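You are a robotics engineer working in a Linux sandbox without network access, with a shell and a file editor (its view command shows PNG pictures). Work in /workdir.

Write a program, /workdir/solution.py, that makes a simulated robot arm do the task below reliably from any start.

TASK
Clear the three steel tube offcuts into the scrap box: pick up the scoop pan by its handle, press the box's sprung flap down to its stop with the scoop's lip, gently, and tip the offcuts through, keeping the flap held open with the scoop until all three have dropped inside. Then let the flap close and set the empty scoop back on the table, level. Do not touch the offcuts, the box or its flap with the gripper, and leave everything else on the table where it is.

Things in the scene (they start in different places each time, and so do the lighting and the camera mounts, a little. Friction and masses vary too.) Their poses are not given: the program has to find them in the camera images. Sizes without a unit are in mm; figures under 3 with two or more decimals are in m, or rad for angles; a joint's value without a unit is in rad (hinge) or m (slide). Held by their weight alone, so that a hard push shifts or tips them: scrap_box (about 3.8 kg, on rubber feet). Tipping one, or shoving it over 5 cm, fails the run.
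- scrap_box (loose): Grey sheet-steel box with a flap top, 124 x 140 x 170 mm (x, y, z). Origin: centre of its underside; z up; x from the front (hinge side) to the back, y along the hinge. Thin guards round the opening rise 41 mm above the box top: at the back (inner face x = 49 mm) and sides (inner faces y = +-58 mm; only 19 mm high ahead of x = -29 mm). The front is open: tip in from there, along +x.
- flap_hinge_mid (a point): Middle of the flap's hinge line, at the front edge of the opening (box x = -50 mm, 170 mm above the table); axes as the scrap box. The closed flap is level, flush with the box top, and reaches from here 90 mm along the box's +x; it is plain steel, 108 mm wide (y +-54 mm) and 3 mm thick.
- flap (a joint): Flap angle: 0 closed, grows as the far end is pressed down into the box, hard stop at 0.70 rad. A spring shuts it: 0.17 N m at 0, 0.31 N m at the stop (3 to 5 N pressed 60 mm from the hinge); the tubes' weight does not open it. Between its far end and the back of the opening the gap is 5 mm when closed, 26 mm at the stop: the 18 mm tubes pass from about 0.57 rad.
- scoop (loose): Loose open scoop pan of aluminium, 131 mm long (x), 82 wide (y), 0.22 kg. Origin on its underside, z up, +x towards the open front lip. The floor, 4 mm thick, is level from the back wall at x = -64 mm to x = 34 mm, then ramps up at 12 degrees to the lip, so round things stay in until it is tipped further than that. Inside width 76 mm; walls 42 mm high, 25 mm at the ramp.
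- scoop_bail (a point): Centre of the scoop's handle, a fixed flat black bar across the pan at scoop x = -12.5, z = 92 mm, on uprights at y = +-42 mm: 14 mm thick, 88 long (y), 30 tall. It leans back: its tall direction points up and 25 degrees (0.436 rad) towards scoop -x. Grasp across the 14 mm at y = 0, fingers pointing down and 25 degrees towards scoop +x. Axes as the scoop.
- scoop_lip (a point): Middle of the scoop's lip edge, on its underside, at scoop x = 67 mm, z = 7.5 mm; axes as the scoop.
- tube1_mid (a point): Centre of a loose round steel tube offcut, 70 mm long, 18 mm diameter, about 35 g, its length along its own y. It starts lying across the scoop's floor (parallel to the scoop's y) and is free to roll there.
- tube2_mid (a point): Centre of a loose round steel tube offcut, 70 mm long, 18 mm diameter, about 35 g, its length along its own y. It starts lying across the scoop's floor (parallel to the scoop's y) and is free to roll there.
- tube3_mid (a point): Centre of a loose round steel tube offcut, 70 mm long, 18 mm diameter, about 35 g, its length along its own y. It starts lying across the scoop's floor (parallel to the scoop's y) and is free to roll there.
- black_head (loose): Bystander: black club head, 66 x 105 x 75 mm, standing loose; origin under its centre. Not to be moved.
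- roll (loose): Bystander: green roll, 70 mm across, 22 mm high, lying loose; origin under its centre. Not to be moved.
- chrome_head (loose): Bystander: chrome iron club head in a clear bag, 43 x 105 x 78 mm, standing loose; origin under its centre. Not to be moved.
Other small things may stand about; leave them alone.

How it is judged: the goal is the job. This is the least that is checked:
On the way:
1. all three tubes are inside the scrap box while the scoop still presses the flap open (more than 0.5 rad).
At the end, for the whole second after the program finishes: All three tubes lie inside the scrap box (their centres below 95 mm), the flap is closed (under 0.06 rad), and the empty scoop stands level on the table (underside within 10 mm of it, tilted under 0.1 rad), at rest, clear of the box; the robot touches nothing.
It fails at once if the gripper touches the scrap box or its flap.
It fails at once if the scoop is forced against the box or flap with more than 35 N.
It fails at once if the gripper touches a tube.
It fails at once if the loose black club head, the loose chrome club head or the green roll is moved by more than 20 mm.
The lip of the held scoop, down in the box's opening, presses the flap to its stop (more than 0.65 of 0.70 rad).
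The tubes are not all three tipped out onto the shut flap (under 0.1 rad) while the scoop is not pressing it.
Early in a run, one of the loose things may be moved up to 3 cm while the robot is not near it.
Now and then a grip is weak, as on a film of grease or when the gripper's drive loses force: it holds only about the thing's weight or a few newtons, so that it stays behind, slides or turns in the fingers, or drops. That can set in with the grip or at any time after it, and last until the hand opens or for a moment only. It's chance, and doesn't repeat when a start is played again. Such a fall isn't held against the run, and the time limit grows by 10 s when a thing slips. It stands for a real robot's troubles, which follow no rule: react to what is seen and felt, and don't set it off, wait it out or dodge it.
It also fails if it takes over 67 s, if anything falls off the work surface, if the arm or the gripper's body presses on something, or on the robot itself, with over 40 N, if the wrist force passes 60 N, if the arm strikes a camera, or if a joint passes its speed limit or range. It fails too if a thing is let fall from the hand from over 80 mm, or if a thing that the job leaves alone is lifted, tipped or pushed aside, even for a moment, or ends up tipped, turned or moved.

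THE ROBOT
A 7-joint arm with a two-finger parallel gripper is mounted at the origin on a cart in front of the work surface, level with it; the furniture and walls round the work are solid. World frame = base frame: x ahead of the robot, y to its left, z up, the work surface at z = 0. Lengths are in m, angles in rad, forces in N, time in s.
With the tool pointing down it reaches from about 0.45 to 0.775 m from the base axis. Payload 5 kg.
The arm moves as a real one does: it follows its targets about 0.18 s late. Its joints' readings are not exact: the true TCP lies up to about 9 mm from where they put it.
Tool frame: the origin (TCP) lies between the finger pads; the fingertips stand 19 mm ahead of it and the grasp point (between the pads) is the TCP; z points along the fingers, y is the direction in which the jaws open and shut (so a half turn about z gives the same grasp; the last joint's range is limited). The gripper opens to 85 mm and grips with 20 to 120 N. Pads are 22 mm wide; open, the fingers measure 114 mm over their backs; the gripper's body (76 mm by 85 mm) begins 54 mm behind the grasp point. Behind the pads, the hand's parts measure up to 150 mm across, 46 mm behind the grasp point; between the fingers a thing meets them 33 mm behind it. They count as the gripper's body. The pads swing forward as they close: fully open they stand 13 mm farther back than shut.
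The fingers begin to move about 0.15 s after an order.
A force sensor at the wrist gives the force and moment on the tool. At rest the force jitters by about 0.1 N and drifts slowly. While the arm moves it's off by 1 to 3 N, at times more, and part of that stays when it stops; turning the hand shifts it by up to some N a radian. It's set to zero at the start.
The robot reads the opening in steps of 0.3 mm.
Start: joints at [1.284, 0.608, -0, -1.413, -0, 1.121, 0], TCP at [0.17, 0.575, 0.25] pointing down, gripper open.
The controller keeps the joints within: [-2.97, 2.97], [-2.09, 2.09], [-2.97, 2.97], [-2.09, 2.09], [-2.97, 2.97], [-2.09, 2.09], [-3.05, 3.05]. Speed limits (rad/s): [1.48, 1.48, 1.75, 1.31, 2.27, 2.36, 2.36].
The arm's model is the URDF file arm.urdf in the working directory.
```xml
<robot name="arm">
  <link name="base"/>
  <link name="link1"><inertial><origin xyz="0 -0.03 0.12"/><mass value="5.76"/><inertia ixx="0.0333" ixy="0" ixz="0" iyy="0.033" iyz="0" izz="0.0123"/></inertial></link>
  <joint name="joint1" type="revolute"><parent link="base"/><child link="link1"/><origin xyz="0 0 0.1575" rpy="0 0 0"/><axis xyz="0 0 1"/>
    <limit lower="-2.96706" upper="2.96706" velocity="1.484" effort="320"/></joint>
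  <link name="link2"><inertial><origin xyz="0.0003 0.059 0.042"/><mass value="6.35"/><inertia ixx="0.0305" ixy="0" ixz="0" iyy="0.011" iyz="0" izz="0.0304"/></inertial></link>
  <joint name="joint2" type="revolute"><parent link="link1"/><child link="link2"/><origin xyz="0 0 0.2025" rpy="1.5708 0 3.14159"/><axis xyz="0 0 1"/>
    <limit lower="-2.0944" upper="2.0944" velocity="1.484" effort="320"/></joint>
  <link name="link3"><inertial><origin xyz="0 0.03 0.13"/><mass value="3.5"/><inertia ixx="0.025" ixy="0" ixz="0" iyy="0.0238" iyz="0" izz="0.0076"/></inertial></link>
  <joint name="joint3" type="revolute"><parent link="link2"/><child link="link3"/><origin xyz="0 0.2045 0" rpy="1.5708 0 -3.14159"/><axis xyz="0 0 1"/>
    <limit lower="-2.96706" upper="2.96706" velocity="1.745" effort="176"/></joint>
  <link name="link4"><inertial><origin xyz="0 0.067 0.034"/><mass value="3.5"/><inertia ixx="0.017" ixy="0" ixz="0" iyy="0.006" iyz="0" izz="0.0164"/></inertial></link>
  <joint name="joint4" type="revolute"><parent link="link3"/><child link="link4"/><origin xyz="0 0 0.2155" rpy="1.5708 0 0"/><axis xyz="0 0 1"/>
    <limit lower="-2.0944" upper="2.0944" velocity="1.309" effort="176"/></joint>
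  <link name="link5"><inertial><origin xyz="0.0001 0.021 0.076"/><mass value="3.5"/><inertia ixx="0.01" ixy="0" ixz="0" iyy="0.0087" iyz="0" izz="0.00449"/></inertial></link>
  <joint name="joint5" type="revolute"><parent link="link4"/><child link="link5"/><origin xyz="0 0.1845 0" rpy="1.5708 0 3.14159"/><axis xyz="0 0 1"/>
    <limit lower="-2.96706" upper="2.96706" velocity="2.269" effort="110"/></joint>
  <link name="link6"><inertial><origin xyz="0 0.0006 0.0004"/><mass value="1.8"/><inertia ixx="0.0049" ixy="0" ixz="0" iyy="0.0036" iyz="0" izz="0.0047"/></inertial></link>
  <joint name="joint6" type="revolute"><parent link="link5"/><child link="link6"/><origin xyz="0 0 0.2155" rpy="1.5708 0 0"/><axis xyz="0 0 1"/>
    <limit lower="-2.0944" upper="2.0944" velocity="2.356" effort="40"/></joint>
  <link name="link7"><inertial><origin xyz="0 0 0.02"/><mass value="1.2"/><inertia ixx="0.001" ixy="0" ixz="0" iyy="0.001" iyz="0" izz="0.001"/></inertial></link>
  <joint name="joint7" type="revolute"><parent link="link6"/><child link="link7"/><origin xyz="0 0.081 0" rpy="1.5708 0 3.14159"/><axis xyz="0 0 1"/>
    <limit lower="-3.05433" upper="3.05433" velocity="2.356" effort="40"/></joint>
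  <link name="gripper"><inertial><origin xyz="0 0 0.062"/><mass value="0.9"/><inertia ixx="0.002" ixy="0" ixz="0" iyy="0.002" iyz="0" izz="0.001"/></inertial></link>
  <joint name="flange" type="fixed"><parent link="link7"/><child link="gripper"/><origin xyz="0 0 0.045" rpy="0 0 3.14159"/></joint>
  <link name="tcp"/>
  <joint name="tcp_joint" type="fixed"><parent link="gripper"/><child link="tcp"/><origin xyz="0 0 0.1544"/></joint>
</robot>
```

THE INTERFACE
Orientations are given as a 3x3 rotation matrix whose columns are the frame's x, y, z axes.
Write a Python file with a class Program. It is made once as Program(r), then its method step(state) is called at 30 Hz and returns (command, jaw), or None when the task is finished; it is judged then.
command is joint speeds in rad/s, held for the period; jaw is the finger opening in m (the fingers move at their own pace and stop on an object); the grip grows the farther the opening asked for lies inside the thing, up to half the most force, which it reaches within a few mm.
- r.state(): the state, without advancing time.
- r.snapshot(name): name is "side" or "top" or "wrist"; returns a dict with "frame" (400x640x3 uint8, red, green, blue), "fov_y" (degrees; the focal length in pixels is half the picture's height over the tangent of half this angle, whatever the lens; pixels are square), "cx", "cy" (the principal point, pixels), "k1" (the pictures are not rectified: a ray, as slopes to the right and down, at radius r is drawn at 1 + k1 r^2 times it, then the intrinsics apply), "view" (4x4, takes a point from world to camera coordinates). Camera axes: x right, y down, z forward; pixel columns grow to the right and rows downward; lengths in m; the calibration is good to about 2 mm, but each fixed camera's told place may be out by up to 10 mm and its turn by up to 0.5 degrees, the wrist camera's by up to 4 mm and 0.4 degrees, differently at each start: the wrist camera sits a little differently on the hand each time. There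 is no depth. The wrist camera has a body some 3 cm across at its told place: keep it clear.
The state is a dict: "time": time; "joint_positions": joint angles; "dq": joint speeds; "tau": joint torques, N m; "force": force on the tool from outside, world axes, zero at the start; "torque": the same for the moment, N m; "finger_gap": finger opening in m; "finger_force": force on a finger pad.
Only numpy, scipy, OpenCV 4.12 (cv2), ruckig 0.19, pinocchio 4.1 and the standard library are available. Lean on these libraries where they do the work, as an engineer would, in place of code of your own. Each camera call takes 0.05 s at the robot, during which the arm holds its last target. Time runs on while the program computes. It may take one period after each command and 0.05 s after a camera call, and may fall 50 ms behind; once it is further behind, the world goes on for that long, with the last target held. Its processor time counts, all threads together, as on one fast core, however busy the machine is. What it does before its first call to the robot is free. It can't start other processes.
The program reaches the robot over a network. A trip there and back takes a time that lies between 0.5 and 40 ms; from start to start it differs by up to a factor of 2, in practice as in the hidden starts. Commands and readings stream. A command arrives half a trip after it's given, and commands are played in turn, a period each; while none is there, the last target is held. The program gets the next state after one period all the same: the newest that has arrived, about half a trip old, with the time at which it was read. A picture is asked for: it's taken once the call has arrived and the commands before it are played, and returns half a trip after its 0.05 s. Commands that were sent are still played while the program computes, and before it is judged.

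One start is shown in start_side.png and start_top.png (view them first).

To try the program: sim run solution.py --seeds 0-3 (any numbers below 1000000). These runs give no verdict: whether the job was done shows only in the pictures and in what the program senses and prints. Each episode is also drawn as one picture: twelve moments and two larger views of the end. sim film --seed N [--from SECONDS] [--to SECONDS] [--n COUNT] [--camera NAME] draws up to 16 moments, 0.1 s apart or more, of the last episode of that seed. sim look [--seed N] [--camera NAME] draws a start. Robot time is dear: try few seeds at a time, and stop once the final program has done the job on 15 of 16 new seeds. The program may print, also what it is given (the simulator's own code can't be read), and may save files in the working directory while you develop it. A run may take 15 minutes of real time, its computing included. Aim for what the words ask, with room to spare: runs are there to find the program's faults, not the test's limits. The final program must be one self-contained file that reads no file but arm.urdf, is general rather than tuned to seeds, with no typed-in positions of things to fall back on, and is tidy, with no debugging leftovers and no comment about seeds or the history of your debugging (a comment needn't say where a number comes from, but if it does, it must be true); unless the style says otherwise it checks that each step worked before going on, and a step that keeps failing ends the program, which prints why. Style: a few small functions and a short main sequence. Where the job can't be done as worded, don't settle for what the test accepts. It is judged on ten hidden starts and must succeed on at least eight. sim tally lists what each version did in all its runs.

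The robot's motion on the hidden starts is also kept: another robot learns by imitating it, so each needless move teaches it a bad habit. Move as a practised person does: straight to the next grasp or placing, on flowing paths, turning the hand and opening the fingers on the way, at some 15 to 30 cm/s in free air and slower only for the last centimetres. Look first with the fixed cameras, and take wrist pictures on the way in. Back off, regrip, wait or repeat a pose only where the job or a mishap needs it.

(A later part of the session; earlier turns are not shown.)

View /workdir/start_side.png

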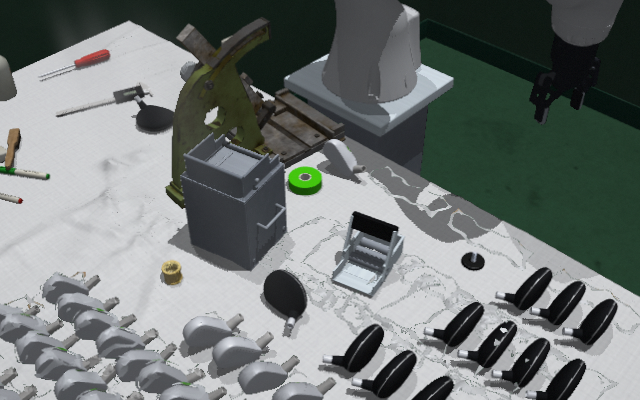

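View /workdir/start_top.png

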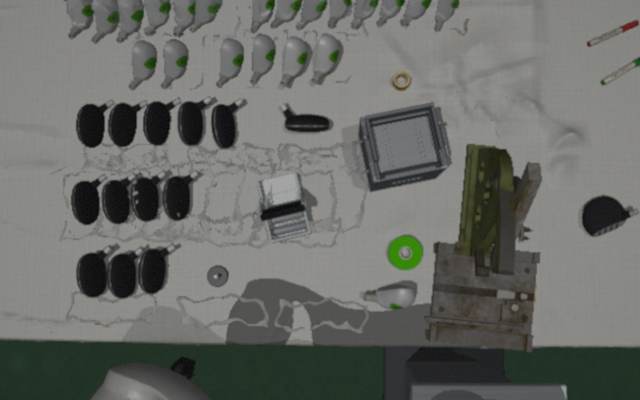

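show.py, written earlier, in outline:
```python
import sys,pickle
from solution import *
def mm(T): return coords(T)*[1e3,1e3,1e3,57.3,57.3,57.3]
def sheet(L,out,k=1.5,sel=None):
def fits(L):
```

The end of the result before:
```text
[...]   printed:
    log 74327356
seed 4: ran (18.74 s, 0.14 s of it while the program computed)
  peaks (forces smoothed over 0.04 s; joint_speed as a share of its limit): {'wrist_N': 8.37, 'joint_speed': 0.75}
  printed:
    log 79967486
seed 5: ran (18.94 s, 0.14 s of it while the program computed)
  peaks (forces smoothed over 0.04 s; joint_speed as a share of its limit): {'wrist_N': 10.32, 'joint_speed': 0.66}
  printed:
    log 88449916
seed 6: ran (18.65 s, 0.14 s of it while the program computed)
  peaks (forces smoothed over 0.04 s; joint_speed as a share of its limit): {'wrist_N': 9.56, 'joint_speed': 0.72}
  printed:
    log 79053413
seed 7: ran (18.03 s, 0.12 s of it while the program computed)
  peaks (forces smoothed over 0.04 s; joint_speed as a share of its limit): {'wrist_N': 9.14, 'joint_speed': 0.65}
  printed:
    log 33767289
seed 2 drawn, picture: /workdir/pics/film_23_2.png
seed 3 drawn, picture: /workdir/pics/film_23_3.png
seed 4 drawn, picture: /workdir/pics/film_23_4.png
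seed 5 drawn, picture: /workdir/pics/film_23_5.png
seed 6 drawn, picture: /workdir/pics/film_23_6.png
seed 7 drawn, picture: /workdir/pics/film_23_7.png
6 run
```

```bash
cd /workdir; cat > summ.py <<'E'
from show import *
def summary(tag):
    L=pickle.load(open(f'data/r{tag}.pkl','rb'));S=L['steps'];print('==',tag)
    last=None;row=[]
    for s in S:
        ph=s['phase'].replace('/glide','').replace('/follow','')
        if ph!=last: row.append(f"{ph}@{s['time']:.1f}");last=ph
    print('  ',' '.join(row))
    t0=None;w=[]
    for s in S:
        if s['jaw']>0: t0=None;continue
        t0=t0 or s['time']
        if s['time']-t0>.55 and s['finger_force']<40: w.append((s['time'],s['finger_force'],s['finger_gap']*1e3))
    if w: w=np.array(w);print('   WEAK',w[0,0].round(2),w[-1,0].round(2),'ff',w[:,1].min().round(1),np.median(w[:,1]).round(1),'gap',w[:,2].min().round(1),w[:,2].max().round(1))
    P=[s for s in S if 'pour' in s['phase'] and 'press' in s['phase']]
    if P:
        s=P[-1];T=inv(s['box'])@hand_at(s['joint_positions'])@s['hold']@LIP;n=(inv(HINGE@pose(pitch=.7))@T)[:3,3]*1e3
        print('   stop: lip on flap',n,'tilt',mm(T)[4].round(),'press s',round(len(P)/30,2),'Fmax',max(norm(s['force']) for s in S if 'pour' in s['phase']).round(1),'box',mm(s['box'])[:4],'cpu',round(max(s['cpu'] for s in S[1:])*1e3))
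    return L
if __name__=='__main__':
  for tag in sys.argv[1:]:
    L=summary(tag)
    sh=L['shots'];sd=[s for s in sh if s['name']=='side']
    F=[f for f in L['fits'] if f['shot']>2]
    sc=[f for f in F if f['shape']=='scoop']
    for f in F:
        if f['shape']=='box': print('    box',sh[f['shot']]['name'],mm(f['T']),round(f['score'],2))
    print('    hold',*[str(mm(inv(RIGHT_HOLD)@inv(L['c2h'])@f['view']@f['T']))+f"{f['score']:.2f}" for f in sc[3:]],sep='\n      ')
    if len(sd)>1:
        st=[s for s in L['steps'] if s['time']>=sd[1]['t']][0];pic=Picture(sd[1],hand_at(st['q'])@HAND_TO_TCP@gripper_blocks(.02))
        A,a=search(SCOOP,st['scoop'],pic,.03,0,ON_TABLE);B,b=search(BOX,st['box'],pic,.03,0,ON_TABLE)
        print('    side-rel',mm(pose(*(st['scoop']-A)[:3,3])@B),round(a,2),round(b,2),'scoop',mm(st['scoop']),mm(A))
E
python summ.py 13842635 30273004 80537156 74327356 79967486 88449916 79053413 33767289; python show.py 30273004 3.85 5.6 2 | tail -25 | cut -c1-150; python show.py 79967486 >/dev/null
```

View /workdir/pics/a.png

```text
== 13842635
   pick_up@0.0 pick_up/wait@3.1 carry@3.9 pour@7.1 pour/press@9.6 pour/wait@11.3 put_down@12.1 put_down/press@15.4 put_down/wait@15.8 put_down@16.3 @17.0
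   stop: lip on flap [60.3  0.0 -4.2] tilt 55.0 press s 1.7 Fmax 11.4 box [613.3 129.6   4.2 -12.6] cpu 28
    box top [611.5 132.0  -0.0 -13.0  -0.0   0.0] 0.63
    box wrist [613.3 129.6   4.2 -12.6  -0.0   0.2] 0.68
    hold
      [ 0.3 -0.1  2.9  0.1 -0.0 -0.6]0.54
      [-0.3  0.2  2.6  0.2  0.4 -0.0]0.51
      [ 0.6 -0.2  1.8  0.0  0.1 -0.2]0.52
      [ 0.7  0.2  2.3  0.4 -0.0  0.6]0.56
      [-0.0  0.9  3.6  0.6  0.1  1.0]0.49
== 30273004
   pick_up@0.0 pick_up/wait@3.1 carry@3.9 pour@7.1 pour/press@9.6 pour/wait@11.1 put_down@11.9 put_down/press@15.2 put_down/wait@15.7 put_down@16.2 @16.9
   WEAK 3.9 4.15 ff 7.4 10.7 gap 13.7 14.0
   stop: lip on flap [59.3  0.0 -2.3] tilt 51.0 press s 1.57 Fmax 13.1 box [625.3 183.2   1.5  13.2] cpu 32
    box top [610.8 199.6  -0.0  14.6  -0.0  -0.0] 0.69
    box wrist [625.3 183.2   1.5  13.2  -0.0   0.0] 0.64
    hold
      [-2.3 -0.3  1.4  0.2 -0.5 -0.1]0.50
      [-1.9 -0.1 -1.1  0.2 -0.2 -0.2]0.50
      [-2.8  0.1  0.4 -0.0 -0.2  0.1]0.56
      [-2.9  0.3  0.4  0.0 -0.1  0.2]0.56
      [-2.3 -1.1  0.7 -0.4 -0.3 -1.1]0.44
== 80537156
   pick_up@0.0 pick_up/wait@3.1 carry@3.8 pour@7.2 pour/press@9.6 pour/wait@11.4 put_down@12.2 put_down/press@15.4 put_down/wait@16.2 put_down@16.7 @17.4
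   WEAK 4.13 4.13 ff 20.3 20.3 gap 13.7 13.7
   stop: lip on flap [60.4  0.0 -4.5] tilt 55.0 press s 1.73 Fmax 10.5 box [601.2 158.6   3.2 -11.3] cpu 33
    box top [600.9 164.0  -0.0 -10.1  -0.0  -0.0] 0.66
    box wrist [601.6 158.0   1.3 -10.4  -0.1   0.3] 0.69
    box wrist [601.6 158.3   2.2 -10.6  -0.2   0.4] 0.72
    box wrist [601.2 158.6   3.2 -11.3  -0.2   0.3] 0.66
    hold
      [ 0.8 -0.3  2.3  0.2 -0.5 -0.2]0.60
      [ 1.9 -0.7 -1.1 -0.1 -0.3 -0.5]0.60
      [ 1.9 -0.6 -1.0 -0.1 -0.4 -0.4]0.62
      [ 1.7 -0.6 -0.7 -0.2 -0.3 -0.5]0.63
      [ 1.9 -0.4 -0.8 -0.0 -0.4 -0.4]0.64
      [ 2.3 -0.2  0.5  0.1 -0.9 -0.5]0.64
      [ 1.9 -1.8 -0.2 -0.6 -0.6 -0.7]0.49
    side-rel [602.6 166.9  -0.0 -10.3  -0.0  -0.0] 0.45 0.65 scoop [509.6 420.3  -2.0 -15.3   0.0   0.0] [521.8 433.4  -2.0 -14.2  -0.0   0.0]
== 74327356
   pick_up@0.0 pick_up/wait@3.1 carry@3.8 pour@7.3 pour/press@9.8 pour/wait@11.4 put_down@12.2 put_down/press@15.5 put_down/wait@15.9 put_down@16.4 @17.1
   stop: lip on flap [60.4 -0.0 -4.1] tilt 55.0 press s 1.67 Fmax 9.7 box [593.7 137.3   4.8   3.2] cpu 34
    box top [587.2 130.3  -0.0   4.8  -0.0  -0.0] 0.68
    box wrist [594.0 137.9   3.3   2.7  -0.0   0.1] 0.62
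    box wrist [593.2 137.7   5.4   2.6  -0.1  -0.1] 0.7
    box wrist [593.7 137.3   4.8   3.2  -0.1   0.2] 0.73
    hold
      [ 0.2 -0.5  0.6  0.1  0.0 -0.1]0.41
      [-0.2 -0.6  0.8 -0.0  0.1 -0.3]0.40
      [-0.4 -0.5  1.0 -0.1  0.2 -0.1]0.48
      [-0.1 -0.4  1.4  0.0 -0.1 -0.2]0.53
      [ 0.2 -0.5  1.2  0.5 -0.1  0.8]0.54
      [ 0.5 -0.1  2.3  0.3 -0.6  0.6]0.50
      [-0.4  0.2  3.0 -0.0 -0.3  0.3]0.46
    side-rel [592.5 138.3  -0.0   3.4  -0.0  -0.0] 0.55 0.61 scoop [457.5 405.3  -0.5 -10.4   0.0   0.0] [449.3 403.9  -0.5 -10.0   0.0   0.0]
== 79967486
   pick_up@0.0 pick_up/wait@3.1 carry@3.8 pour@7.3 pour/press@9.8 pour/wait@11.7 put_down@12.5 put_down/press@15.8 put_down/wait@16.3 put_down@16.7 @17.4
   stop: lip on flap [59.3  0.1 -4.9] tilt 51.0 press s 1.97 Fmax 9.3 box [653.6 156.4   0.3 -10.7] cpu 32
    box top [633.4 161.2  -0.0 -10.8  -0.0  -0.0] 0.7
    box wrist [653.8 156.7  -1.2 -11.0  -0.1   0.3] 0.66
    box wrist [653.1 156.9   0.7 -10.8  -0.2   0.3] 0.72
    box wrist [653.6 156.4   0.3 -10.7  -0.2   0.3] 0.74
    hold
      [ 0.2 -0.2  1.4  0.2 -0.3  0.3]0.52
      [-0.2 -0.5  1.4  0.1 -0.1 -0.2]0.51
      [-0.5 -0.3  2.4  0.1 -0.2  0.3]0.56
      [-0.6 -0.0  2.5  0.2 -0.2  0.5]0.57
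      [-0.6 -0.3  2.5 -0.1 -0.3 -0.0]0.57
      [-0.3 -0.2  4.3  0.1 -0.8 -0.5]0.57
      [-0.6 -1.6  3.7 -0.2 -0.3 -1.3]0.61
    side-rel [659.0 164.6  -0.0 -10.7  -0.0  -0.0] 0.54 0.69 scoop [511.5 400.8  -5.0  -9.4   0.0   0.0] [501.3 393.6  -5.0  -8.7  -0.0  -0.0]
== 88449916
   pick_up@0.0 pick_up/wait@3.1 carry@3.8 pour@7.2 pour/press@9.6 pour/wait@11.8 put_down@12.6 put_down/press@15.9 put_down/wait@16.5 put_down@16.9 @17.6
   stop: lip on flap [60.3  0.0 -7.2] tilt 55.0 press s 2.2 Fmax 10.9 box [599.1 202.2   2.6  -6.7] cpu 37
    box top [613.5 187.3  -0.0  -5.0  -0.0   0.0] 0.73
    box wrist [599.3 202.7   2.5  -6.5  -0.1   0.0] 0.61
    box wrist [599.9 202.3   2.3  -6.2  -0.2  -0.3] 0.76
    box wrist [599.1 202.2   2.6  -6.7  -0.1  -0.3] 0.69
    hold
      [ 0.6 -0.4  1.7 -0.1 -0.1  0.1]0.54
      [ 0.3 -0.4  1.8 -0.1  0.0  0.2]0.55
      [ 0.7 -0.5  1.9  0.1 -0.1 -0.1]0.62
      [ 0.6 -0.2  1.8  0.0 -0.1  0.2]0.58
      [ 0.7 -0.3  2.1 -0.0 -0.3  0.1]0.62
      [ 0.5 -0.2  2.6 -0.0 -0.3 -0.0]0.62
      [ 0.6 -2.2  3.5 -0.6 -0.4 -1.1]0.56
    side-rel [630.7 194.4  -0.0  -4.8  -0.0  -0.0] 0.6 0.71 scoop [456.7 403.6  -4.1 -15.8   0.0   0.0] [444.6 396.3  -4.1 -14.6  -0.0  -0.0]
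== 79053413
   pick_up@0.0 pick_up/wait@3.1 carry@3.8 pour@7.3 pour/press@9.7 pour/wait@11.4 put_down@12.2 put_down/press@15.5 put_down/wait@16.2 put_down@16.6 @17.4
   stop: lip on flap [59.7  0.1 -3.8] tilt 53.0 press s 1.63 Fmax 10.1 box [628.7 150.4   6.7  -2.6] cpu 28
    box top [621.8 148.7  -0.0  -2.0  -0.0  -0.0] 0.7
    box wrist [628.7 150.3   5.0  -2.6  -0.1   0.1] 0.69
    box wrist [628.5 150.6   6.6  -2.8  -0.2   0.3] 0.75
    box wrist [628.7 150.4   6.7  -2.6  -0.2   0.3] 0.76
    hold
      [ 0.3 -0.1  3.1  0.3 -0.0 -0.3]0.54
      [ 0.1 -0.3  2.4  0.2  0.3 -0.4]0.57
      [-0.2 -0.2  2.8 -0.0  0.3 -0.4]0.57
      [ 0.1  0.3  3.3  0.1 -0.1  0.4]0.61
      [-0.1  0.3  3.7  0.1 -0.1  0.2]0.62
      [ 0.2  0.1  4.6  0.1 -0.4 -0.6]0.61
      [ 0.1 -1.7  4.3 -0.4 -0.2 -1.4]0.57
    side-rel [628.2 150.5  -0.0  -2.2  -0.0  -0.0] 0.53 0.72 scoop [549.0 416.6   0.5  -2.5   0.0   0.0] [544.5 430.2   0.5  -3.5  -0.0  -0.0]
== 33767289
   pick_up@0.0 pick_up/wait@3.1 carry@3.8 pour@7.3 pour/press@9.7 pour/wait@11.0 put_down@11.8 put_down/press@15.1 put_down/wait@15.6 put_down@16.0 @16.7
   stop: lip on flap [60.3  0.1 -1.7] tilt 55.0 press s 1.27 Fmax 9.8 box [596.3 184.9   3.3  -6.8] cpu 30
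    box top [592.4 186.5  -0.0  -6.2  -0.0   0.0] 0.71
    box wrist [597.0 184.6   1.6  -7.0  -0.0   0.1] 0.68
    box wrist [596.2 185.0   3.2  -6.9  -0.2   0.2] 0.7
    box wrist [596.3 184.9   3.3  -6.8  -0.2   0.2] 0.72
    hold
      [-0.9 -0.2  1.9  0.0 -0.7 -0.5]0.50
      [-1.3 -0.0  1.5 -0.1 -0.4 -0.1]0.49
      [-1.6  0.1  2.1 -0.1 -0.4  0.3]0.57
      [-1.2  0.0  2.2  0.3 -0.5  0.3]0.60
      [-1.1 -0.1  2.1  0.4 -0.5  0.2]0.57
      [-1.0  0.3  4.1  0.5 -1.1  0.1]0.54
      [-1.8  0.3  3.7  0.5 -0.4  0.6]0.57
    side-rel [602.8 187.9  -0.0  -6.1  -0.0  -0.0] 0.57 0.7 scoop [479.6 433.3  -1.7  20.0  -0.0   0.0] [468.5 432.5  -1.7  21.1  -0.0   0.0]
3.87 pick_up/wait           [-11.8 214.2   5.2 -13.6  -0.0   0.0] F [-0.4  0.2  4.9] M [ -3.4 -22.6  -4.9] gap 13.4 ff 59 cpu 0
3.98 carry/glide/follow     [-14.4 214.7   7.1 -13.4  -0.6  -0.1] F [0.1 0.8 1.2] M [ 3.4 14.7  2.6] gap 14.0 ff 12 cpu 0
4.05 carry/glide/follow     [-14.4 214.6   7.2 -13.4  -0.6  -0.1] F [ 0.4  0.6 -0.8] M [ 1.0 22.9  1.2] gap 14.0 ff 11 cpu 0
4.12 carry/glide/follow     [-14.5 214.6   7.9 -13.4  -0.6  -0.1] F [ 0.2  0.4 -1.3] M [-0.4 43.5 -0.9] gap 14.0 ff 8 cpu 0
4.18 carry/glide/follow     [-14.6 214.5  10.3 -13.4  -0.6  -0.1] F [-0.3 -0.1 -4.7] M [-3.6 89.5 -1.3] gap 13.4 ff 63 cpu 1
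4.25 carry/glide/follow     [-14.7 214.4  14.7 -13.4  -0.7  -0.1] F [ 0.1 -0.6 -5.2] M [-0.8 78.9 -0.2] gap 13.4 ff 63 cpu 0
4.32 carry/glide/follow     [-14.7 214.4  21.5 -13.4  -0.9  -0.1] F [ 0.9 -0.1 -5.2] M [-2.1 80.8  0.5] gap 13.4 ff 63 cpu 0
4.38 carry/glide/follow     [-14.6 214.4  30.6 -13.4  -1.2  -0.1] F [ 0.1  0.8 -3.8] M [-2.9 80.2  1.7] gap 13.4 ff 63 cpu 0
4.50 carry/glide/follow     [-13.8 214.5  47.7 -13.4  -1.3  -0.2] F [ 0.0  0.9 -0.6] M [-2.2 73.8  1.2] gap 13.4 ff 63 cpu 0
4.57 carry/glide/follow     [-13.8 214.3  57.8 -13.4  -1.6  -0.2] F [ 1.0  0.2 -4.4] M [-2.5 84.0 -1.2] gap 13.4 ff 63 cpu 0
4.63 carry/glide/follow     [-13.8 213.8  69.5 -13.4  -1.9  -0.2] F [ 2.0  0.4 -5.0] M [-1.7 86.8 -0.2] gap 13.4 ff 63 cpu 1
4.70 carry/glide/follow     [-13.7 213.3  83.8 -13.3  -2.3  -0.2] F [ 1.1 -0.9 -5.7] M [-0.8 86.1 -0.5] gap 13.4 ff 63 cpu 0
4.77 carry/glide/follow     [-13.5 212.4  99.9 -13.2  -2.7  -0.2] F [ 0.4  0.0 -4.1] M [-0.8 85.2  0.2] gap 13.4 ff 63 cpu 0
4.83 carry/glide/follow     [-13.3 210.9 117.0 -13.1  -3.1  -0.2] F [-0.1  0.8 -3.6] M [ 1.4 87.1  0.4] gap 13.4 ff 63 cpu 0
4.90 carry/glide/follow     [-12.8 208.6 134.5 -13.0  -3.5  -0.1] F [-0.4  1.0 -3.7] M [ 1.7 84.9  1.7] gap 13.4 ff 63 cpu 0
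4.97 carry/glide/follow     [-12.3 205.5 152.0 -12.8  -3.9  -0.1] F [-0.7 -0.9 -2.9] M [ 0.7 85.3 -0.2] gap 13.4 ff 63 cpu 0
5.03 carry/glide/follow     [-11.7 201.3 169.0 -12.5  -4.3  -0.1] F [-1.0  0.2 -2.5] M [ 1.7 88.0  4.2] gap 13.4 ff 63 cpu 0
5.10 carry/glide/follow     [-11.0 196.1 185.3 -12.2  -4.6  -0.1] F [-0.3  1.7 -3.3] M [ 2.1 88.5  2.8] gap 13.4 ff 63 cpu 0
5.17 carry/glide/follow     [-10.0 189.6 200.6 -11.8  -5.0  -0.1] F [-0.6  0.4 -2.5] M [-0.1 88.1  4.4] gap 13.4 ff 63 cpu 0
5.23 carry/glide/follow     [ -8.9 182.0 214.8 -11.3  -5.2  -0.1] F [ 0.2  2.6 -3.6] M [-2.3 90.0  4.6] gap 13.4 ff 63 cpu 0
5.30 carry/glide/follow     [ -7.6 173.0 227.3 -10.8  -5.5  -0.1] F [-0.8  0.2 -2.2] M [-1.3 89.7  3.4] gap 13.4 ff 63 cpu 1
5.37 carry/glide/follow     [ -6.1 163.0 238.4 -10.2  -5.7  -0.0] F [-0.7  0.5 -3.0] M [-1.9 90.9  4.9] gap 13.4 ff 63 cpu 0
5.43 carry/glide/follow     [ -4.4 151.9 247.7  -9.5  -5.9  -0.0] F [ 0.0  0.6 -4.0] M [-6.8 91.0  2.3] gap 13.4 ff 63 cpu 0
5.50 carry/glide/follow     [ -2.6 139.9 255.2  -8.7  -6.1  -0.0] F [-0.5 -0.1 -2.4] M [-7.5 88.7  1.7] gap 13.4 ff 63 cpu 0
5.57 carry/glide/follow     [ -0.8 127.4 261.0  -7.9  -6.2  -0.0] F [ 2.3  1.3 -1.7] M [-11.8  89.6   1.7] gap 13.4 ff 63 cpu 0
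```

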